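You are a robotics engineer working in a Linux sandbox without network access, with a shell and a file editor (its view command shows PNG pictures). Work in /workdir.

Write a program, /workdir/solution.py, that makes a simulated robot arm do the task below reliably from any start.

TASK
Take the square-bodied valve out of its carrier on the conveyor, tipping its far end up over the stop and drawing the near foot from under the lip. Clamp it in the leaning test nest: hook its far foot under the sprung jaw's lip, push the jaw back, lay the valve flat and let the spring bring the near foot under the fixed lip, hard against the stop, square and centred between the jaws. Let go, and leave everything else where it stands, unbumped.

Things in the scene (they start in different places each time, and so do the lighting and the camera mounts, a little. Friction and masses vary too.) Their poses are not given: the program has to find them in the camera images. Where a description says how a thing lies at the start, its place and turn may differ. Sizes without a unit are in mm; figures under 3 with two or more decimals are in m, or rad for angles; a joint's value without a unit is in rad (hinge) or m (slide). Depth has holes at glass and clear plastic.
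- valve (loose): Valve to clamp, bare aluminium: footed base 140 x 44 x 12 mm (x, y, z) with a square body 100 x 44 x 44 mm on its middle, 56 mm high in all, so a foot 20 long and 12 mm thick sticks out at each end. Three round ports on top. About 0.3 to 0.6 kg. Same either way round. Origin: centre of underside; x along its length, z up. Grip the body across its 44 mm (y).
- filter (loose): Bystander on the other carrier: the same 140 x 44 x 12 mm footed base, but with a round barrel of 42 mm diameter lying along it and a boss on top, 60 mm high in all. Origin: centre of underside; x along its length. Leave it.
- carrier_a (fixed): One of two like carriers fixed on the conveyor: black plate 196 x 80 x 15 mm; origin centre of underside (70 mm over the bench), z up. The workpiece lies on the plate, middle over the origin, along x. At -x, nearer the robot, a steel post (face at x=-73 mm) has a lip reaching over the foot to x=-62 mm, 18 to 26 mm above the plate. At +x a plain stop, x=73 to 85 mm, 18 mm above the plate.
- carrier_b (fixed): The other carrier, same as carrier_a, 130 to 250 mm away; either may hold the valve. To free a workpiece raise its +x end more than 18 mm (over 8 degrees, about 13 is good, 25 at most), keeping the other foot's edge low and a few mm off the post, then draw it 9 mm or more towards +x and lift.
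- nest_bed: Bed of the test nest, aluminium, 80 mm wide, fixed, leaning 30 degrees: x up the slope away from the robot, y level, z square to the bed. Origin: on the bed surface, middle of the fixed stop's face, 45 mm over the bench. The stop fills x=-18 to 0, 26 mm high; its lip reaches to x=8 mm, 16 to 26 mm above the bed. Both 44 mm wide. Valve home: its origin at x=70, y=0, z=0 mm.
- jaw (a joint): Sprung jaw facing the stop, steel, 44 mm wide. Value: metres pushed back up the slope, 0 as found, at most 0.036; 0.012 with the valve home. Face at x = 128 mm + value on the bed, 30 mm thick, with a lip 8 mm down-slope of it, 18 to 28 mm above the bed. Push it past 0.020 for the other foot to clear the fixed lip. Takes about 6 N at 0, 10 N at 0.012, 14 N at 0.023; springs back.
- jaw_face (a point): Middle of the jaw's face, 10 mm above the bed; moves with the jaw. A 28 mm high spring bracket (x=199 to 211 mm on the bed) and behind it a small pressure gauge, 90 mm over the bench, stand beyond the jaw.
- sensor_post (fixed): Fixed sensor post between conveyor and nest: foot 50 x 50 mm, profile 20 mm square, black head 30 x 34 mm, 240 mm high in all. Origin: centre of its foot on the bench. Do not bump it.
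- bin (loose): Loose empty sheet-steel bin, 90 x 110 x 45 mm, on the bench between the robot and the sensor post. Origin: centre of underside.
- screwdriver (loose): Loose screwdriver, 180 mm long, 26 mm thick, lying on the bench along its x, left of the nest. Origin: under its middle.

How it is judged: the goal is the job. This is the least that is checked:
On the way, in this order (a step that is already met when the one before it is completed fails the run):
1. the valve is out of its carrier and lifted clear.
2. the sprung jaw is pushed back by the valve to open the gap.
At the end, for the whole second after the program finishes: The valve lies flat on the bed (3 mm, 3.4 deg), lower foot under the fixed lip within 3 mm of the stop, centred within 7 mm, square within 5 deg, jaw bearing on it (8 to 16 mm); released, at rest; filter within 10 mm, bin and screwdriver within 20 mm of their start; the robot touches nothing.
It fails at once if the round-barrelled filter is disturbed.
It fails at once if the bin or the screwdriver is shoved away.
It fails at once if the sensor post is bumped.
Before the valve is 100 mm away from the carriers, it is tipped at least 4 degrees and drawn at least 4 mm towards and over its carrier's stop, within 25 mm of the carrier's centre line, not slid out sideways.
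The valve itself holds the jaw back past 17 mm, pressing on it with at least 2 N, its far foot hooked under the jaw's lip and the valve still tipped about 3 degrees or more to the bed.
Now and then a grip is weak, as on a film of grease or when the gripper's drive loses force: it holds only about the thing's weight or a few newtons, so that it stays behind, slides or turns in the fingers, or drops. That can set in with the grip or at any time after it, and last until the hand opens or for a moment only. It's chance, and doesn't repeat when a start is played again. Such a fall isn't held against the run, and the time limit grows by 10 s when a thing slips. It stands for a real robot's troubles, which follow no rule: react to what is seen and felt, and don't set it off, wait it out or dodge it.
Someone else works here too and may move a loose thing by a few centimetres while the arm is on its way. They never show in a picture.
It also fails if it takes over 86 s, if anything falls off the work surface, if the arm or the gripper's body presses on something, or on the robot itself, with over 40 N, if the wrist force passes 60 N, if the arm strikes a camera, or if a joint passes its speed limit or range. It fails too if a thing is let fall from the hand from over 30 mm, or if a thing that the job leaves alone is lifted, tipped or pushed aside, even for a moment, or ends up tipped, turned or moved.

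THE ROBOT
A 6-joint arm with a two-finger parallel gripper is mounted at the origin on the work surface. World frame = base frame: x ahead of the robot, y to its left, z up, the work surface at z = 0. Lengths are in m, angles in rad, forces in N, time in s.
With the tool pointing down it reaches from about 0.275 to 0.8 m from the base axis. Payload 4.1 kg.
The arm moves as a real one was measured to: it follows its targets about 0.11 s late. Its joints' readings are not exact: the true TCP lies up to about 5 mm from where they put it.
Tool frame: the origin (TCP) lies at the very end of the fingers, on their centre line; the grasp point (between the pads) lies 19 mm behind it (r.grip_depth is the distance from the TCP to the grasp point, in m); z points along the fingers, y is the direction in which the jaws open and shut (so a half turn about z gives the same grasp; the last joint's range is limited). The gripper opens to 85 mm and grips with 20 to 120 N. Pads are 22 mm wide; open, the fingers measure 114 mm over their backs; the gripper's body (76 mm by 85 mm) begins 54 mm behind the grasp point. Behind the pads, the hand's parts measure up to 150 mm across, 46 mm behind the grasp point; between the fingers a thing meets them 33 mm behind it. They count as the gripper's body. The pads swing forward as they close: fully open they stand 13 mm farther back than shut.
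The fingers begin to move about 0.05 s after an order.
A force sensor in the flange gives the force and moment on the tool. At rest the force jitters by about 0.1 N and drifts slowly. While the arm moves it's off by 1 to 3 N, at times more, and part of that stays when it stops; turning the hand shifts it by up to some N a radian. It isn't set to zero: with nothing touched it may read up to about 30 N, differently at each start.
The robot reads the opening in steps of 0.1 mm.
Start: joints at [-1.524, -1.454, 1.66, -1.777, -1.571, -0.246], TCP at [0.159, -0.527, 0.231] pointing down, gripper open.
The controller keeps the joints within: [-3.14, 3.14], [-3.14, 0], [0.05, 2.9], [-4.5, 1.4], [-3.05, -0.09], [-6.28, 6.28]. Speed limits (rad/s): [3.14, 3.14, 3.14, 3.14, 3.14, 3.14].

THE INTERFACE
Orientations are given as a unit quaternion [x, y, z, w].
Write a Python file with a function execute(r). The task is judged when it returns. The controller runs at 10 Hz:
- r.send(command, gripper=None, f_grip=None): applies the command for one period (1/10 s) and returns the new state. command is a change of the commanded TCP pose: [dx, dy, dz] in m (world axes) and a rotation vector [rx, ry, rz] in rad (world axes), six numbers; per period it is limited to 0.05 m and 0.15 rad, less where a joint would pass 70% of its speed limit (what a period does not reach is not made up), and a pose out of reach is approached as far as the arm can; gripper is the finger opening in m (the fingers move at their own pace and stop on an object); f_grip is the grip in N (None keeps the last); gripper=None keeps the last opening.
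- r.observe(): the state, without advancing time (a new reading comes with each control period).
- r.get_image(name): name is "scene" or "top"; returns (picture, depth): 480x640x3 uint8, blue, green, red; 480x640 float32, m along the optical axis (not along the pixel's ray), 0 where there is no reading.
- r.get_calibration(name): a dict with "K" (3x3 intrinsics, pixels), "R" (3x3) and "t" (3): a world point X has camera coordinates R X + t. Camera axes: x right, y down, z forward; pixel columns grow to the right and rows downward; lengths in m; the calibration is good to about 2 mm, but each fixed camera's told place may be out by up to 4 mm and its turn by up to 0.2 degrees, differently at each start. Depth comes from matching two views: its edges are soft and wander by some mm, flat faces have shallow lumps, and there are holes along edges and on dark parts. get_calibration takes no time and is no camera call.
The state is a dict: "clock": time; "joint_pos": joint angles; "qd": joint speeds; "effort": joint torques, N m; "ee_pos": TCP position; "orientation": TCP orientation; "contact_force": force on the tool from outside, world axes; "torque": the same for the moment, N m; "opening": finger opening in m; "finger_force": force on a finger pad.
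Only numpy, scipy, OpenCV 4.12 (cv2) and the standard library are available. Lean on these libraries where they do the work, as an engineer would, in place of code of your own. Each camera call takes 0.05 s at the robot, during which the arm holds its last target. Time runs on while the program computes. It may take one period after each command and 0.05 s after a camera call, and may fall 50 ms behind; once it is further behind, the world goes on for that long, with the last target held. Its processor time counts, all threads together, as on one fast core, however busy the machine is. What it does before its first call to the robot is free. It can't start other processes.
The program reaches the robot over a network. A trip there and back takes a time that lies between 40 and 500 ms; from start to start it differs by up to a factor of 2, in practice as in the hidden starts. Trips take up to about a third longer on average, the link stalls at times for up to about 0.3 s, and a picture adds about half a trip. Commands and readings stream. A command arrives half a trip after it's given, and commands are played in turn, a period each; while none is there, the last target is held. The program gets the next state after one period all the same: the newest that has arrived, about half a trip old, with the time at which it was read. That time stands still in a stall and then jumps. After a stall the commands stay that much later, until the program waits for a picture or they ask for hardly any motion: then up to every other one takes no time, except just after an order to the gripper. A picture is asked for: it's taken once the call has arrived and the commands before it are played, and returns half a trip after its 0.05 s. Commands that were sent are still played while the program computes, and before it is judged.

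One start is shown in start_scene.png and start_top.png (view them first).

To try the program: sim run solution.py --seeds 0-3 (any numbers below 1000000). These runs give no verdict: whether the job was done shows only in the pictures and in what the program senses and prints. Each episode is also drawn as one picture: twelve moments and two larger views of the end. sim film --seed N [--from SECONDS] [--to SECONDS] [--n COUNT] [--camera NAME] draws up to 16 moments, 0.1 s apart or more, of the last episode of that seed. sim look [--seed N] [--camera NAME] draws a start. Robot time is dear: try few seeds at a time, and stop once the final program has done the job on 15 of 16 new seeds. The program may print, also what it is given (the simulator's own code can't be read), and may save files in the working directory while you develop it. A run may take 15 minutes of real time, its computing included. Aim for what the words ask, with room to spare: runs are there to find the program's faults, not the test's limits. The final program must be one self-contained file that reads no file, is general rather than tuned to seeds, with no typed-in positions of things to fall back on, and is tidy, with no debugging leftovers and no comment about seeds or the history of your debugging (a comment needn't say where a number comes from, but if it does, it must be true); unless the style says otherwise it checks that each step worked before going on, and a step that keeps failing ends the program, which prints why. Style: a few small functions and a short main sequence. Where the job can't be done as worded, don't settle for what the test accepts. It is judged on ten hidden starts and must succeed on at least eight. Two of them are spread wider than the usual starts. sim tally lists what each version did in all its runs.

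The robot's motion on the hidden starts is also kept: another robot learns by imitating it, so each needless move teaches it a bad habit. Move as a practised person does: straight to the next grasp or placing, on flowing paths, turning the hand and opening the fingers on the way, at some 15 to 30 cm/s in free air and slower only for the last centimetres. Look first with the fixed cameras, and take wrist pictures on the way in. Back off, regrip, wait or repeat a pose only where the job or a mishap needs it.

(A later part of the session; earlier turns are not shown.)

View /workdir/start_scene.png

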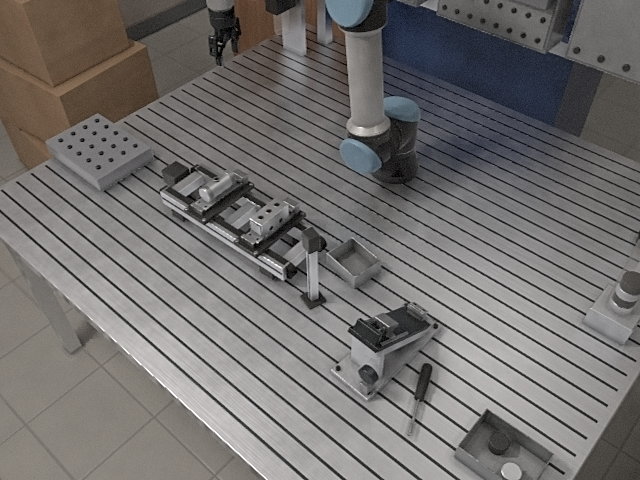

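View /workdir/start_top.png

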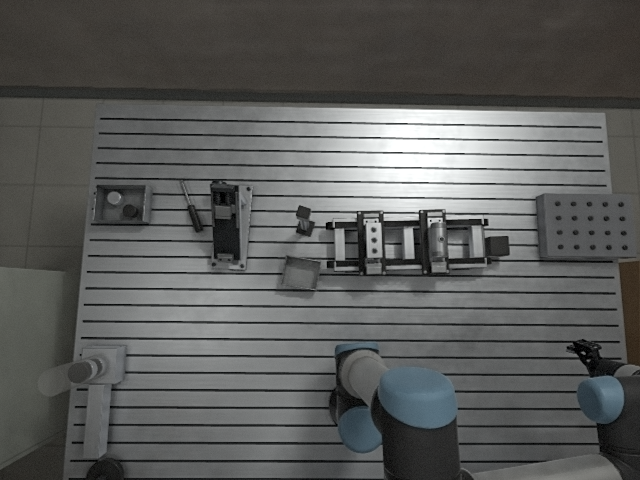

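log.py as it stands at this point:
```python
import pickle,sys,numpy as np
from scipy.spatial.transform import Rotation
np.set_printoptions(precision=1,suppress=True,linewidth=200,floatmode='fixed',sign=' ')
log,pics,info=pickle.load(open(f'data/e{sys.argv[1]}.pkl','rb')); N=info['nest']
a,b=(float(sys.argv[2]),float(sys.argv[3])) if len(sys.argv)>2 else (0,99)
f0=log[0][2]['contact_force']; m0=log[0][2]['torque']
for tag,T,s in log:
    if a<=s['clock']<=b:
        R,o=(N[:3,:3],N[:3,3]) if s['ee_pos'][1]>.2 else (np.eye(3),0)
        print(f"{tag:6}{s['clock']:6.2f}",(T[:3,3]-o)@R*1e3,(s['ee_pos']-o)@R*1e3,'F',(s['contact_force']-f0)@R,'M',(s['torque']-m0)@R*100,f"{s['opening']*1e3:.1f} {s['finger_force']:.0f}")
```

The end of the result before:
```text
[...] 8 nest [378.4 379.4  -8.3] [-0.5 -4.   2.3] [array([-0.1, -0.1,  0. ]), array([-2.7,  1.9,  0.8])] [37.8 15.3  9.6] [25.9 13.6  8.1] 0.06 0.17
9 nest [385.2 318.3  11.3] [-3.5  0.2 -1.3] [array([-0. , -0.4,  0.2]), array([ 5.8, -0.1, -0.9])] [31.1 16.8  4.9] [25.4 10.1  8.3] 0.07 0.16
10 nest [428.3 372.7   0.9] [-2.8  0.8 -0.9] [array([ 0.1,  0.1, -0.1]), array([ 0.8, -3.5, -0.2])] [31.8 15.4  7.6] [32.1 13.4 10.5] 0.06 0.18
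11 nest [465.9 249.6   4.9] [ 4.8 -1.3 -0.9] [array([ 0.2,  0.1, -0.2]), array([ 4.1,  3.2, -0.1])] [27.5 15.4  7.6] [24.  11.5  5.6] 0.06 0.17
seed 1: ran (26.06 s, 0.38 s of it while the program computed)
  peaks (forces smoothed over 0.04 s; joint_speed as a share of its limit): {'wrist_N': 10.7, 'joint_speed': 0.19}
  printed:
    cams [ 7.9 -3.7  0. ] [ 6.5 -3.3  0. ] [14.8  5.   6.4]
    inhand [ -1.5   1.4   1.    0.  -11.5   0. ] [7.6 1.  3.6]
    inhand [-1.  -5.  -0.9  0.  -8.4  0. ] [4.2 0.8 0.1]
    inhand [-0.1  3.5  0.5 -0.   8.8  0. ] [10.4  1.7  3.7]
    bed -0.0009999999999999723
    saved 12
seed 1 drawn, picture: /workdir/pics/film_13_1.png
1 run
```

View /workdir/pics/film_13_1.png

```bash
cd /workdir; python3 log.py 12 3 30
```

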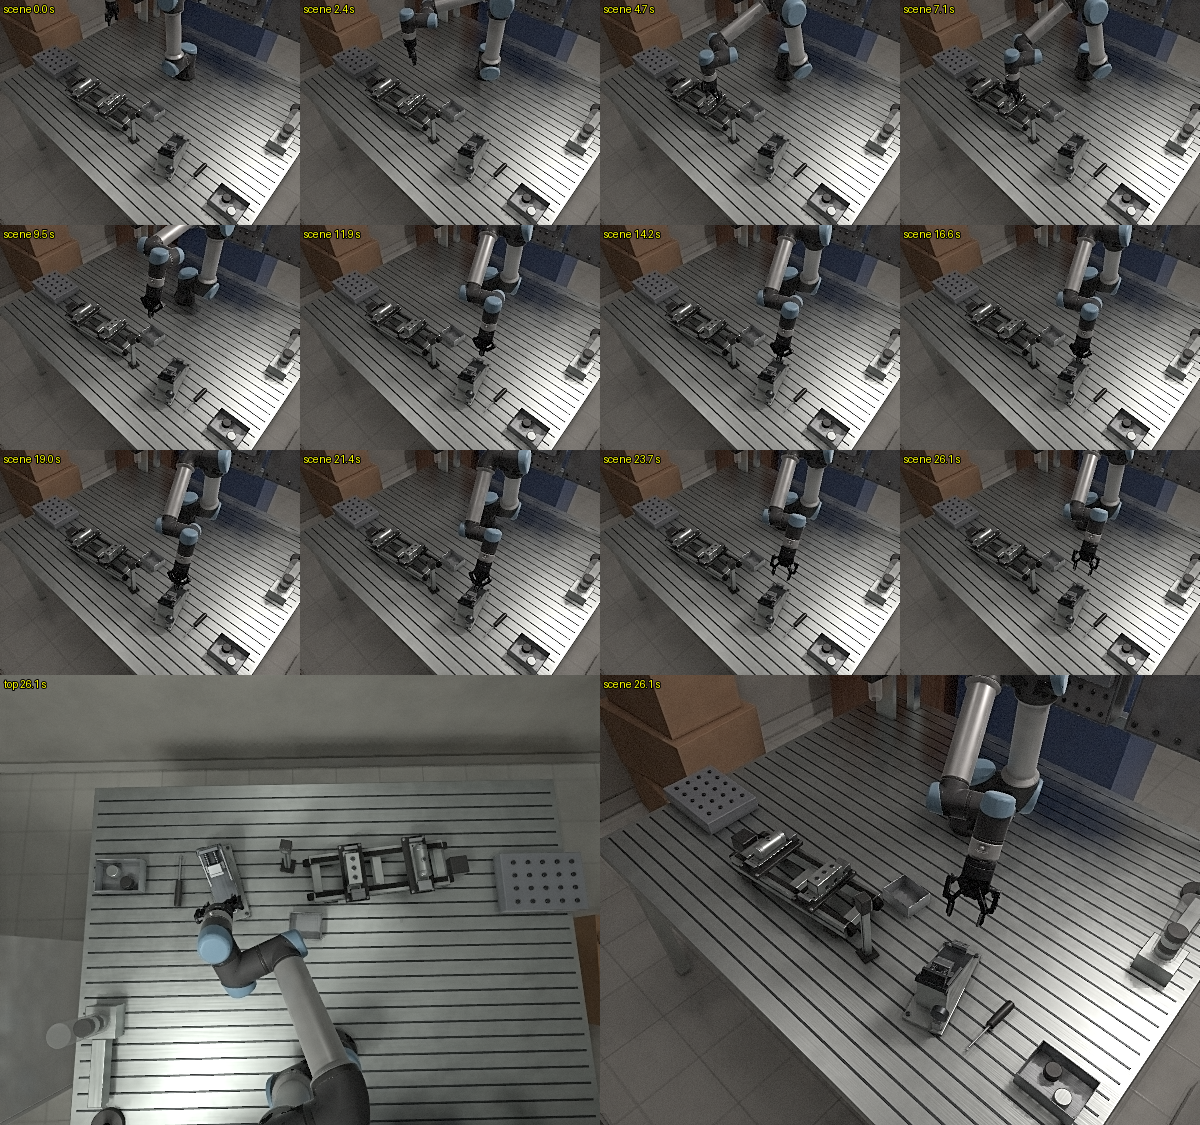

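```text
go      3.07 [582.0 -71.2 184.0] [ 538.9 -118.2  189.0] F [ 0.5  5.2 -0.3] M [ 0.7  0.6 -1.8] 75.0 0
go      3.18 [582.0 -71.2 184.0] [559.2 -96.1 186.6] F [ 1.6  6.0 -0.4] M [ 6.7 -3.2 -1.0] 75.0 0
down    3.84 [582.0 -71.2 183.0] [582.0 -71.2 184.0] F [ 1.7  6.3 -0.2] M [ 1.8  2.7 -0.3] 75.0 0
down    3.95 [582.3 -71.3 176.7] [582.0 -71.2 184.0] F [ 1.9  6.3 -0.3] M [ 0.8  2.4 -2.0] 75.0 0
down    4.03 [582.8 -71.6 165.0] [582.0 -71.2 184.0] F [ 1.8  6.1 -0.3] M [ 1.7  2.8  0.1] 75.0 0
down    4.15 [583.4 -71.9 148.0] [582.1 -71.2 183.4] F [ 1.8  6.4  0.3] M [ 3.0  2.5 -1.4] 75.0 0
down    4.23 [584.0 -72.2 131.6] [582.2 -71.3 180.4] F [ 1.7  5.7  0.2] M [ 3.8  1.6 -0.3] 75.0 0
down    4.33 [584.4 -72.4 118.3] [582.7 -71.5 172.4] F [ 1.1  6.1  1.3] M [ 1.1  2.7 -0.6] 75.0 0
down    4.45 [584.6 -72.5 108.3] [583.3 -71.8 156.3] F [ 1.2  6.0  1.1] M [ 0.3  0.8 -1.1] 75.0 0
down    4.55 [584.6 -72.5 102.7] [583.9 -72.1 140.0] F [ 2.9  6.8  0.8] M [ 1.9  2.3 -0.6] 75.0 0
down    4.64 [584.6 -72.5  99.7] [584.2 -72.3 126.4] F [ 2.6  5.9  0.0] M [ 0.7 -0.8 -1.5] 75.0 0
down    4.74 [584.6 -72.5  99.0] [584.4 -72.5 115.1] F [ 2.6  6.4  0.2] M [ 2.6 -0.5 -0.0] 75.0 0
down    4.83 [584.6 -72.5  99.0] [584.5 -72.5 107.5] F [ 1.7  6.4  0.5] M [ 2.3 -1.1 -1.7] 75.0 0
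close   4.93 [584.6 -72.5  99.0] [584.5 -72.5 102.8] F [ 1.2  6.1  0.2] M [ 2.1  0.0 -1.4] 75.0 0
close   5.04 [584.6 -72.5  99.0] [584.5 -72.5 100.0] F [ 1.4  6.5  0.6] M [ 2.1 -0.6  0.6] 75.0 0
close   5.13 [584.6 -72.5  99.0] [584.6 -72.5  99.2] F [ 2.0  6.6  0.6] M [ 1.2 -0.4  1.0] 75.0 0
close   5.24 [584.6 -72.5  99.0] [584.6 -72.5  99.0] F [ 1.3  6.6  0.7] M [ 2.6 -0.0  1.8] 68.1 0
close   5.35 [584.6 -72.5  99.0] [584.8 -72.9  99.2] F [ 1.9  2.6  3.2] M [-100.1   -7.4    2.1] 52.3 2
close   5.44 [584.6 -72.5  99.0] [584.9 -72.9  99.7] F [ 1.5  3.4  2.1] M [-77.1  13.9   0.4] 43.1 102
close   5.53 [584.6 -72.5  99.0] [584.9 -72.9  99.7] F [ 1.0  4.4  7.5] M [-65.0  21.6  -0.9] 43.1 102
close   5.65 [584.6 -72.5  99.0] [584.9 -72.9  99.6] F [ 0.8  4.4  6.7] M [-67.6  14.8  -6.1] 43.1 102
close   5.72 [584.6 -72.5  99.0] [584.9 -72.9  99.5] F [ 2.6  3.7  2.0] M [-86.2 -30.7  -2.3] 43.8 18
close   5.84 [584.6 -72.5  99.0] [584.7 -72.9  99.2] F [ 2.4  3.1  1.5] M [-88.3 -14.8  -1.7] 43.9 9
close   5.93 [584.6 -72.5  99.0] [584.7 -72.9  99.2] F [ 2.0  3.2  1.4] M [-87.4 -13.4  -1.6] 43.9 9
close   6.03 [584.6 -72.5  99.0] [584.7 -72.9  99.2] F [ 1.7  3.2  1.7] M [-88.8 -11.0  -2.5] 43.9 9
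out     6.15 [584.6 -72.5  99.1] [584.7 -72.9  99.2] F [ 1.8  3.4  1.6] M [-88.1 -14.9  -2.1] 43.9 9
out     6.25 [584.5 -72.5  99.9] [584.7 -72.9  99.2] F [ 1.9  3.5  1.7] M [-89.0 -12.7  -2.6] 43.9 9
out     6.34 [584.4 -72.5 101.3] [584.7 -72.9  99.2] F [ 1.7  3.7  1.6] M [-87.3 -13.0  -2.1] 43.9 9
out     6.44 [584.3 -72.5 103.3] [584.7 -72.9  99.2] F [ 2.3  3.6  0.8] M [-85.7 -19.5  -2.0] 43.9 9
out     6.54 [584.2 -72.5 105.4] [584.7 -72.8  99.3] F [ 2.1  4.3 -0.4] M [-66.5 -16.4  -0.2] 43.9 9
out     6.63 [584.1 -72.5 107.5] [584.6 -72.7  99.8] F [ 2.5  4.4 -0.7] M [-63.2 -10.9   0.0] 43.9 9
out     6.72 [584.4 -72.5 109.5] [584.5 -72.8 100.9] F [ 2.1  3.7 -0.4] M [-64.3  -7.7  -0.3] 43.9 9
out     6.85 [585.0 -72.5 111.4] [584.3 -72.8 103.3] F [ 1.9  4.9 -1.4] M [-66.6  -2.3  -2.2] 43.9 9
out     6.95 [585.9 -72.4 113.2] [584.2 -72.8 105.4] F [ 1.4  4.7 -0.6] M [-66.4   3.8  -4.2] 43.9 9
out     7.05 [587.5 -72.3 114.8] [584.2 -72.8 107.5] F [ 2.3  3.9 -1.4] M [-65.5  11.2  -6.8] 43.9 8
out     7.09 [590.1 -72.0 115.9] [584.3 -72.8 108.3] F [ 1.4  4.3 -0.8] M [-66.2  13.8  -5.3] 43.9 8
out     7.22 [593.5 -71.7 116.9] [584.9 -72.7 110.9] F [ 1.0  3.7 -1.2] M [-66.0  24.6 -11.3] 43.9 9
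out     7.35 [596.6 -71.5 120.4] [586.0 -72.6 113.1] F [-0.2  3.7 -0.4] M [-64.9  36.7  -9.8] 43.9 9
out     7.43 [598.8 -71.3 127.4] [587.3 -72.5 114.4] F [ 0.0  4.5  0.0] M [-62.4  46.6 -10.6] 43.9 9
out     7.53 [600.1 -71.2 138.0] [589.7 -72.3 115.7] F [-0.8  4.3 -0.2] M [-60.7  53.5 -11.5] 43.9 9
out     7.62 [600.6 -70.4 151.2] [592.5 -72.0 116.8] F [-0.4  4.9 -0.6] M [-50.9  53.7  -9.4] 43.9 9
out     7.74 [600.4 -67.7 168.2] [596.0 -71.6 120.5] F [ 0.4  4.6  0.5] M [-38.3  44.9  -8.1] 43.8 9
out     7.83 [599.3 -63.1 188.8] [598.1 -71.4 126.5] F [-0.2  5.6 -0.4] M [-34.1  42.8  -8.4] 43.8 9
out     7.93 [597.5 -56.8 212.6] [599.6 -71.3 136.4] F [ 0.9  4.1 -0.2] M [-42.2  40.4  -9.8] 43.7 9
out     8.04 [595.6 -50.4 236.7] [600.4 -70.3 150.5] F [-0.3  6.1 -0.3] M [-3.6 39.7 -0.7] 34.8 0
out     8.15 [593.8 -43.9 260.8] [600.3 -67.4 168.7] F [ 1.2  5.3  0.3] M [-4.7 38.9 -1.8] 17.4 0
out     8.24 [591.7 -36.9 284.2] [599.4 -63.3 187.4] F [-0.1  6.5 -0.6] M [-4.5 38.4 -1.8] 2.7 0
out     8.34 [588.2 -24.6 301.4] [597.9 -57.4 210.5] F [ 0.6  5.1 -0.0] M [-2.5 37.7 -1.9] 0.0 0
out     8.44 [582.8  -6.0 311.2] [596.1 -51.0 234.5] F [ 0.3  6.4 -0.0] M [-2.6 38.6 -0.5] 0.0 0
out     8.53 [ 575.6   18.8  313.6] [594.6 -45.6 254.6] F [ 0.2  6.3 -0.2] M [-2.4 39.1 -0.6] 0.0 0
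out     8.63 [ 567.9   45.7  313.6] [592.3 -37.6 279.5] F [ 0.5  6.1  1.4] M [-10.7  33.0  -2.2] 0.0 0
out     8.75 [ 560.1   72.6  313.6] [588.2 -23.4 299.8] F [ 1.4  5.4  1.6] M [-10.9  32.8  -3.3] 0.0 0
out     8.85 [ 552.3   99.5  313.6] [582.8  -4.7 309.6] F [ 1.3  4.6  1.9] M [-12.6  32.6  -1.3] 0.0 0
out     8.95 [ 544.5  126.4  313.6] [ 575.9   19.3  313.0] F [-0.0  6.0  0.5] M [-7.3 36.1 -1.3] 0.0 0
out     9.05 [ 536.8  153.3  313.6] [ 568.2   45.7  313.6] F [ 2.0  6.0  0.5] M [-4.5 35.4 -1.1] 0.0 0
out     9.14 [ 529.0  180.2  313.6] [ 561.1   70.3  313.7] F [ 0.5  6.7  1.6] M [-5.4 37.0 -1.3] 0.0 0
out     9.23 [ 521.2  207.1  313.6] [ 554.0   94.9  313.7] F [ 1.3  6.2  1.5] M [-5.9 37.7 -0.3] 0.0 0
out     9.34 [ 513.5  234.0  313.6] [ 545.6  124.1  313.7] F [-0.2  5.3  0.9] M [-5.0 37.6 -2.9] 0.0 0
out     9.45 [ 506.3  258.3  310.9] [ 537.2  153.2  313.7] F [-0.1  7.1  0.7] M [-6.6 37.6 -1.4] 0.0 0
out     9.54 [ 500.6  276.6  301.9] [ 530.0  177.8  313.7] F [ 0.4  7.0  1.1] M [-5.6 38.1 -1.8] 0.0 0
out     9.59 [ 496.4  289.0  286.6] [ 526.1  191.3  313.7] F [ 0.2  6.9  1.7] M [-6.2 37.0 -0.8] 0.0 0
out     9.75 [108.9 -46.0 192.8] [ 133.6 -112.6  232.5] F [ 3.0  6.5  1.1] M [ 6.6 35.4 -3.3] 0.0 0
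out     9.84 [ 98.0 -38.1 175.5] [132.3 -89.9 230.0] F [ 3.4  6.1  1.2] M [11.2 34.6 -5.1] 0.0 0
out     9.95 [ 87.1 -30.1 158.1] [127.3 -68.9 221.8] F [ 2.5  6.7 -0.1] M [11.8 34.8 -5.7] 0.0 0
out    10.04 [ 76.2 -22.1 140.7] [120.1 -56.4 210.3] F [ 4.2  6.0  0.5] M [ 8.2 33.5 -4.3] 0.0 0
out    10.15 [ 65.3 -14.1 123.4] [109.1 -46.2 192.7] F [ 3.6  6.2  1.2] M [ 3.7 36.6 -2.0] 0.0 0
out    10.24 [ 55.2  -7.1 106.6] [ 99.2 -38.8 176.8] F [ 3.3  6.3  1.1] M [ 2.7 36.3 -1.7] 0.0 0
out    10.32 [47.3 -2.4 91.7] [ 90.1 -32.1 162.4] F [ 3.4  4.9  0.6] M [ 2.2 36.6 -1.4] 0.0 0
out    10.40 [41.9 -0.2 78.8] [ 81.9 -26.1 149.4] F [ 2.8  6.2 -0.6] M [ 0.5 38.3 -1.3] 0.0 0
out    10.53 [ 39.1   0.0  70.2] [ 67.4 -15.6 126.3] F [ 1.7  6.1 -0.7] M [ 4.2 38.4 -1.8] 0.0 0
out    10.61 [ 37.6   0.0  65.3] [ 59.7 -10.2 113.7] F [ 2.7  6.1 -1.4] M [ 6.4 40.8 -4.3] 0.0 0
out    10.71 [ 37.2   0.0  63.9] [50.9 -4.6 98.1] F [ 2.5  6.3  0.6] M [ 5.5 40.5 -2.8] 0.0 0
out    10.85 [ 37.2   0.0  63.9] [42.4 -0.7 79.7] F [ 2.1  8.1  0.4] M [ 5.5 39.5 -1.1] 0.0 0
out    10.95 [ 37.2   0.0  63.9] [39.3 -0.1 71.1] F [ 2.8  7.2 -0.0] M [ 1.4 37.5 -1.8] 0.0 0
lower  12.03 [37.3 -0.0 63.5] [ 37.1   0.0  63.8] F [ 2.3  6.2 -0.2] M [ 1.2 36.6 -2.5] 0.0 0
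lower  12.13 [38.2 -0.3 61.7] [ 37.1   0.0  63.8] F [ 2.0  6.3  0.0] M [ 1.8 36.8 -0.9] 0.0 0
lower  12.23 [39.8 -0.8 58.1] [ 37.2   0.0  63.9] F [ 2.1  6.4  0.1] M [ 0.1 36.2 -2.2] 0.0 0
lower  12.33 [42.2 -1.5 53.1] [37.2 -0.0 63.6] F [ 2.3  5.9  0.3] M [ 1.8 40.0 -1.8] 0.0 0
lower  12.43 [44.7 -2.2 47.7] [37.8 -0.1 62.6] F [ 2.2  6.4  0.9] M [ 1.6 39.0 -2.5] 0.0 0
lower  12.51 [46.9 -2.9 43.0] [38.8 -0.4 60.6] F [ 2.5  7.0  1.4] M [ 2.0 37.6 -0.5] 0.0 0
lower  12.57 [48.3 -3.3 39.9] [39.8 -0.7 58.2] F [ 2.5  7.1  0.8] M [ 2.2 39.4 -0.8] 0.0 0
lower  12.70 [48.9 -3.5 38.5] [42.7 -1.6 52.1] F [ 2.3  6.8  1.3] M [ 0.6 37.5 -1.5] 0.0 0
lower  12.78 [49.0 -3.5 38.4] [44.4 -2.1 48.2] F [ 1.9  6.6  0.5] M [ 1.8 37.4 -1.7] 0.0 0
lower  12.93 [49.0 -3.5 38.4] [47.3 -3.0 42.1] F [ 2.9  6.4  0.0] M [ 0.5 36.8 -1.4] 0.0 0
lower  13.03 [49.0 -3.5 38.4] [48.3 -3.3 39.6] F [ 2.1  6.6  0.6] M [ 0.6 35.0 -0.9] 0.0 0
lower  13.13 [49.0 -3.5 38.4] [48.8 -3.4 38.6] F [ 2.4  6.4  0.6] M [ 1.2 37.1 -2.3] 0.0 0
touch  13.23 [49.0 -3.5 38.4] [48.9 -3.5 38.5] F [ 2.0  6.5  0.4] M [ 2.3 38.8 -2.1] 0.0 0
touch  13.33 [49.0 -3.5 38.3] [49.0 -3.5 38.4] F [ 2.1  6.7  0.4] M [ 2.8 37.7 -0.6] 0.0 0
touch  13.41 [49.0 -3.5 38.0] [49.0 -3.5 38.5] F [ 1.9  6.4  0.2] M [ 1.0 39.6 -1.5] 0.0 0
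touch  13.49 [49.0 -3.5 37.6] [48.9 -3.5 38.4] F [ 2.2  6.6  0.2] M [ 2.0 38.2 -1.9] 0.0 0
touch  13.62 [49.0 -3.5 37.2] [49.0 -3.4 38.4] F [ 1.9  6.5  0.2] M [ 1.0 38.6 -1.8] 0.0 0
touch  13.69 [49.0 -3.5 36.8] [49.0 -3.5 38.3] F [ 2.2  6.6  0.2] M [ 0.5 38.3 -1.1] 0.0 0
touch  13.82 [49.0 -3.5 36.4] [49.0 -3.5 37.9] F [ 2.2  6.6 -0.2] M [ 2.5 38.8 -0.7] 0.0 0
touch  13.93 [49.0 -3.5 36.0] [49.0 -3.5 37.5] F [ 2.1  7.0  0.0] M [ 3.2 38.4 -1.8] 0.0 0
touch  14.03 [49.0 -3.5 35.6] [49.0 -3.5 37.1] F [ 2.2  6.4 -0.3] M [ 1.2 39.1 -1.3] 0.0 0
touch  14.13 [49.0 -3.5 35.2] [49.0 -3.5 36.7] F [ 1.9  7.0  0.0] M [ 1.6 38.2 -2.9] 0.0 0
touch  14.22 [49.0 -3.5 34.8] [49.0 -3.4 36.4] F [ 2.3  6.9  0.1] M [ 1.7 38.9 -0.8] 0.0 0
touch  14.30 [49.0 -3.5 34.4] [49.0 -3.5 36.1] F [ 2.3  6.8  0.1] M [ 2.3 38.5 -2.1] 0.0 0
touch  14.43 [49.0 -3.5 34.0] [49.0 -3.5 35.7] F [ 2.1  6.7 -0.2] M [ 1.0 38.2 -2.3] 0.0 0
touch  14.50 [49.0 -3.5 33.6] [49.0 -3.4 35.3] F [ 1.7  7.3 -0.2] M [  2.4  40.0   0.1] 0.0 0
touch  14.62 [49.0 -3.5 33.2] [49.0 -3.5 34.9] F [ 2.0  7.1 -0.1] M [ 4.2 39.1 -0.7] 0.0 0
touch  14.73 [49.0 -3.5 32.8] [49.0 -3.5 34.4] F [ 2.1  7.2  0.2] M [ 0.2 38.5 -1.7] 0.0 0
touch  14.82 [49.0 -3.5 32.4] [49.0 -3.5 34.1] F [ 2.0  6.6  0.1] M [  1.2  38.9   0.2] 0.0 0
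touch  14.93 [49.0 -3.5 32.0] [49.0 -3.4 33.6] F [ 2.0  7.3  0.4] M [ 2.3 39.7 -0.6] 0.0 0
touch  15.01 [49.0 -3.5 31.6] [49.0 -3.4 33.3] F [ 2.1  6.5  0.3] M [ 1.6 39.3 -1.4] 0.0 0
touch  15.07 [49.0 -3.5 31.2] [49.0 -3.4 33.0] F [ 2.3  6.9  0.1] M [ 1.7 38.9 -1.3] 0.0 0
touch  15.22 [49.0 -3.5 30.8] [49.0 -3.5 32.5] F [ 1.8  6.8  0.1] M [ 2.3 37.1 -1.5] 0.0 0
touch  15.33 [49.0 -3.5 30.4] [49.0 -3.5 32.0] F [ 1.8  6.5 -0.1] M [ 2.3 38.7 -2.2] 0.0 0
touch  15.40 [49.0 -3.5 30.0] [49.0 -3.5 31.7] F [ 2.4  6.6 -0.1] M [-0.2 39.0  0.3] 0.0 0
touch  15.52 [49.0 -3.5 29.7] [49.0 -3.5 31.3] F [ 2.2  6.5 -0.1] M [ 0.9 39.8 -0.2] 0.0 0
touch  15.60 [49.0 -3.5 29.5] [49.0 -3.5 30.9] F [ 1.8  6.3  0.0] M [ 1.4 37.4 -0.9] 0.0 0
touch  15.72 [49.0 -3.5 29.4] [49.0 -3.4 30.4] F [ 1.9  6.3  0.0] M [ 1.9 38.0 -1.9] 0.0 0
touch  15.82 [49.0 -3.5 29.4] [49.0 -3.5 30.1] F [ 1.8  7.0 -0.2] M [  0.6  40.2   0.1] 0.0 0
touch  15.89 [49.0 -3.5 29.4] [49.0 -3.5 29.9] F [ 1.4  6.8 -0.2] M [ 1.7 39.9 -2.0] 0.0 0
touch  16.03 [49.0 -3.5 29.4] [49.0 -3.5 29.5] F [ 1.1  6.8  0.4] M [ 1.5 38.7 -3.1] 0.0 0
touch  16.13 [49.0 -3.5 29.4] [49.0 -3.5 29.5] F [ 1.5  6.9  0.4] M [ 2.2 38.3 -1.8] 0.0 0
touch  16.23 [49.0 -3.5 29.4] [49.0 -3.5 29.4] F [ 1.6  6.6  0.4] M [ 1.7 38.2 -2.8] 0.0 0
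touch  16.32 [49.0 -3.5 29.4] [49.0 -3.4 29.5] F [ 1.8  6.9  0.4] M [ 0.5 40.4 -1.0] 0.0 0
push   16.38 [49.0 -3.5 29.5] [49.0 -3.5 29.4] F [ 1.9  6.6  0.8] M [ 3.2 37.2 -1.6] 0.0 0
push   16.53 [49.0 -3.5 30.2] [49.0 -3.4 29.4] F [ 1.7  6.9  0.2] M [ 1.1 38.3 -2.1] 0.0 0
push   16.63 [49.6 -3.5 31.1] [49.0 -3.5 29.4] F [ 1.6  6.5  0.1] M [ 2.4 39.5 -1.9] 0.0 0
push   16.73 [51.0 -3.5 31.9] [49.0 -3.5 29.5] F [ 1.8  6.5  0.5] M [ 2.2 39.4 -1.0] 0.0 0
push   16.81 [53.5 -3.5 32.1] [48.9 -3.4 29.6] F [ 1.6  6.9  0.4] M [ 1.4 38.4 -1.1] 0.0 0
push   16.93 [56.5 -3.5 31.8] [49.0 -3.4 30.2] F [ 1.7  6.7  0.0] M [ 1.4 39.2 -1.5] 0.0 0
push   17.03 [59.4 -3.5 31.6] [49.7 -3.5 31.1] F [ 2.1  6.3  0.1] M [ 1.5 39.6 -0.9] 0.0 0
push   17.10 [62.4 -3.5 31.3] [50.6 -3.5 31.6] F [ 1.7  7.0 -0.1] M [  3.2  40.9   0.2] 0.0 0
push   17.23 [65.4 -3.5 30.9] [53.6 -3.4 32.0] F [ 1.9  6.7 -0.2] M [ 1.6 40.9 -0.3] 0.0 0
push   17.32 [68.4 -3.5 30.5] [56.2 -3.5 31.8] F [ 1.3  6.5 -0.8] M [ 0.9 42.0 -0.9] 0.0 0
push   17.43 [71.4 -3.5 30.1] [59.5 -3.4 31.6] F [ 1.7  6.6 -0.1] M [ 2.4 42.2 -1.1] 0.0 0
push   17.49 [74.3 -3.5 29.7] [61.2 -3.5 31.4] F [ 2.2  6.3 -0.3] M [ 1.2 42.2 -0.4] 0.0 0
push   17.63 [77.3 -3.5 29.3] [65.4 -3.5 30.9] F [ 1.6  6.8 -0.1] M [ 1.8 42.3 -0.6] 0.0 0
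push   17.73 [80.3 -3.5 29.0] [68.4 -3.5 30.5] F [ 2.2  7.2 -0.3] M [ 0.8 44.0 -0.2] 0.0 0
push   17.80 [83.2 -3.5 28.6] [70.3 -3.5 30.3] F [ 1.7  7.1  0.3] M [ 1.1 44.1 -0.9] 0.0 0
push   17.88 [85.7 -3.5 28.2] [72.6 -3.4 30.0] F [ 2.2  6.4  0.2] M [ 1.1 44.6 -0.9] 0.0 0
push   18.02 [87.2 -3.5 28.0] [77.1 -3.5 29.4] F [ 1.7  6.9 -0.1] M [ 2.0 47.6 -0.9] 0.0 0
push   18.12 [87.8 -3.5 28.0] [80.0 -3.5 29.0] F [ 2.0  6.1  0.4] M [-0.4 45.9 -1.5] 0.0 0
push   18.23 [87.8 -3.5 28.0] [83.1 -3.5 28.6] F [ 1.7  6.3  0.7] M [ 0.5 48.3 -2.2] 0.0 0
push   18.32 [87.8 -3.5 28.0] [85.3 -3.5 28.3] F [ 1.9  6.4  0.4] M [-0.6 48.4 -1.3] 0.0 0
push   18.42 [87.8 -3.5 28.0] [86.8 -3.5 28.1] F [ 1.5  6.6  0.5] M [ 1.8 48.3 -2.3] 0.0 0
push   18.51 [87.8 -3.5 28.0] [87.5 -3.5 28.0] F [ 1.3  6.6  0.5] M [ 1.0 49.3 -1.8] 0.0 0
lay    18.63 [87.8 -3.5 27.9] [87.8 -3.5 28.0] F [ 1.7  6.8  0.2] M [ 1.5 49.9 -0.8] 0.0 0
lay    18.73 [87.7 -3.5 27.4] [87.8 -3.5 28.0] F [ 1.3  6.7  0.3] M [ 0.3 49.9 -1.1] 0.0 0
lay    18.82 [87.5 -3.5 26.5] [87.8 -3.5 28.0] F [ 1.7  6.4  0.4] M [-0.2 48.9 -2.4] 0.0 0
lay    18.93 [87.3 -3.5 25.2] [87.8 -3.5 28.0] F [ 1.6  6.5  0.6] M [ 0.7 50.2 -1.4] 0.0 0
lay    19.02 [87.0 -3.5 23.9] [87.8 -3.4 27.9] F [ 1.5  6.5  0.8] M [ 0.9 49.8 -1.3] 0.0 0
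lay    19.10 [86.8 -3.5 22.5] [87.7 -3.4 27.5] F [ 1.7  6.7  0.1] M [ 0.8 49.9 -1.9] 0.0 0
lay    19.23 [86.5 -3.5 21.2] [87.6 -3.5 26.4] F [ 2.2  5.9  0.2] M [ 0.6 50.5 -1.5] 0.0 0
lay    19.32 [86.3 -3.5 19.8] [87.4 -3.5 25.3] F [ 1.9  6.1  0.4] M [ 1.6 54.6 -1.9] 0.0 0
lay    19.42 [86.0 -3.5 18.4] [87.1 -3.5 24.1] F [ 2.0  6.4  0.4] M [ 0.5 59.4 -2.4] 0.0 0
lay    19.48 [85.8 -3.5 17.1] [87.0 -3.5 23.2] F [ 1.5  5.7  0.8] M [ 0.1 59.6 -1.7] 0.0 0
lay    19.63 [85.5 -3.5 15.7] [86.6 -3.4 21.1] F [ 1.6  6.6  1.1] M [ 1.3 64.2 -2.2] 0.0 0
lay    19.72 [85.3 -3.5 14.4] [86.4 -3.4 20.0] F [ 1.3  6.8  1.7] M [ 1.6 66.4 -1.6] 0.0 0
lay    19.83 [85.1 -3.5 13.4] [86.1 -3.5 18.4] F [ 1.8  6.2  0.9] M [ 1.1 70.3 -1.1] 0.0 0
lay    19.93 [85.0 -3.5 12.7] [85.9 -3.4 17.2] F [ 1.3  6.4  0.8] M [-1.0 72.0 -1.9] 0.0 0
lay    20.02 [85.0 -3.5 12.5] [85.6 -3.5 15.8] F [ 1.3  6.8  1.2] M [-1.4 75.1 -2.4] 0.0 0
lay    20.13 [85.0 -3.5 12.5] [85.3 -3.5 14.4] F [ 1.4  7.0  1.8] M [ 1.0 79.4 -0.4] 0.0 0
lay    20.23 [85.0 -3.5 12.5] [85.1 -3.5 13.4] F [ 1.5  7.2  1.3] M [ 0.4 83.1 -1.5] 0.0 0
lay    20.31 [85.0 -3.5 12.5] [84.9 -3.5 12.9] F [ 1.0  6.6  1.1] M [ 1.6 83.1 -1.9] 0.0 0
lay    20.42 [85.0 -3.5 12.5] [84.9 -3.5 12.6] F [ 1.6  6.9  0.9] M [ 1.5 84.3 -2.0] 0.0 0
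back   20.52 [84.8 -3.5 12.5] [84.9 -3.5 12.5] F [ 1.2  6.8  1.3] M [-0.5 82.8 -1.6] 0.0 0
back   20.63 [84.1 -3.5 12.5] [84.9 -3.5 12.5] F [ 1.6  6.5  1.3] M [-0.6 83.1 -2.3] 0.0 0
back   20.73 [82.8 -3.5 12.5] [85.0 -3.5 12.6] F [ 1.2  6.3  1.4] M [ 0.2 83.6 -1.3] 0.0 0
back   20.83 [81.0 -3.5 12.5] [84.9 -3.5 12.5] F [ 1.4  6.1  1.5] M [ 0.5 81.9 -1.5] 0.0 0
back   20.92 [79.0 -3.5 12.5] [84.8 -3.5 12.6] F [ 1.1  6.5  1.3] M [ 0.3 82.0 -0.9] 0.0 0
back   21.02 [77.0 -3.5 12.5] [84.1 -3.5 12.6] F [ 1.8  6.4  1.3] M [-0.1 81.9 -1.3] 0.0 0
back   21.12 [75.0 -3.5 12.5] [83.0 -3.5 12.6] F [ 1.6  6.3  1.2] M [ 1.5 80.6 -2.6] 0.0 0
back   21.21 [73.3 -3.5 12.5] [81.4 -3.5 12.6] F [ 1.8  6.2  1.1] M [-0.9 82.6 -2.0] 0.0 0
back   21.33 [72.3 -3.5 12.5] [78.9 -3.5 12.5] F [ 1.9  6.9  1.4] M [-1.0 82.2 -1.0] 0.0 0
back   21.43 [72.0 -3.5 12.5] [77.0 -3.5 12.6] F [ 1.8  6.7  1.7] M [-0.8 81.4 -2.4] 0.0 0
back   21.48 [72.0 -3.5 12.5] [76.0 -3.5 12.5] F [ 1.5  6.9  1.2] M [  0.5  83.4   0.2] 0.0 0
back   21.62 [72.0 -3.5 12.5] [73.7 -3.5 12.6] F [ 1.6  6.7  1.6] M [ 1.0 84.3 -2.5] 0.0 0
back   21.73 [72.0 -3.5 12.5] [72.5 -3.4 12.5] F [ 1.9  6.3  1.7] M [ 0.4 82.7 -1.4] 0.0 0
back   21.77 [72.0 -3.5 12.5] [72.3 -3.5 12.6] F [ 1.9  6.4  1.1] M [ 0.8 83.2 -1.2] 0.0 0
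open   21.93 [72.0 -3.5 12.5] [72.0 -3.5 12.5] F [ 1.7  6.5  1.2] M [ 0.3 83.0 -1.2] 0.0 0
open   22.03 [72.0 -3.5 12.5] [71.9 -3.5 12.6] F [ 1.8  7.0  1.2] M [  0.2  82.7   0.4] 0.0 0
open   22.12 [72.0 -3.5 12.5] [72.0 -3.5 12.6] F [ 1.7  6.8  1.4] M [-0.4 83.1 -0.2] 0.0 0
open   22.23 [72.0 -3.5 12.5] [71.9 -3.5 12.5] F [ 2.2  6.4  1.4] M [-0.4 83.3 -0.2] 4.7 0
open   22.32 [72.0 -3.5 12.5] [71.9 -3.5 12.5] F [ 1.6  7.1  1.0] M [ 0.7 83.9 -1.5] 19.5 0
open   22.43 [72.0 -3.5 12.5] [72.0 -3.5 12.6] F [ 1.8  6.5  1.5] M [  0.4  81.7   0.3] 35.8 0
open   22.49 [72.0 -3.5 12.5] [72.0 -3.5 12.6] F [ 2.1  6.8  1.6] M [-1.2 83.7 -0.7] 44.5 0
open   22.60 [72.0 -3.5 12.5] [71.9 -3.5 12.5] F [ 1.9  6.9  1.6] M [ 1.9 82.3 -1.5] 60.5 0
leave  22.73 [72.0 -3.5 13.4] [72.0 -3.5 12.6] F [ 2.1  6.7  1.2] M [-0.4 83.8 -0.5] 70.0 0
leave  22.82 [72.0 -3.5 18.6] [72.0 -3.5 12.6] F [ 1.9  6.6  1.2] M [ 0.7 81.6 -2.2] 70.0 0
leave  22.92 [72.0 -3.5 28.4] [72.0 -3.4 12.6] F [ 1.9  6.7  1.3] M [ 0.1 81.3 -0.7] 70.0 0
leave  23.02 [72.0 -3.5 42.5] [71.9 -3.5 12.7] F [ 1.8  6.8  1.5] M [-0.1 81.1 -1.7] 70.0 0
leave  23.12 [72.0 -3.5 57.5] [71.9 -3.5 14.0] F [ 1.2  6.7  0.5] M [-0.2 83.1 -1.7] 70.0 0
leave  23.19 [72.0 -3.5 72.5] [71.8 -3.5 16.8] F [ 2.0  6.6 -0.1] M [  0.6  83.4   0.2] 70.0 0
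leave  23.30 [72.0 -3.5 87.5] [71.7 -3.5 25.5] F [ 1.8  6.9  0.7] M [ 0.3 83.6 -0.8] 70.0 0
leave  23.43 [ 72.0  -3.5 100.0] [71.9 -3.5 42.7] F [ 1.7  7.4  0.5] M [ 1.4 83.7 -1.5] 70.0 0
leave  23.52 [ 72.0  -3.5 107.8] [72.0 -3.5 55.0] F [ 1.5  6.1 -0.2] M [ 0.8 84.2 -1.7] 70.0 0
leave  23.63 [ 72.0  -3.5 111.0] [72.1 -3.4 72.5] F [ 0.4  6.3  1.0] M [ 0.9 82.8 -1.8] 70.0 0
leave  23.72 [ 72.0  -3.5 111.0] [72.1 -3.4 84.7] F [ 0.3  6.1  1.5] M [ 0.7 83.0 -0.7] 70.0 0
```

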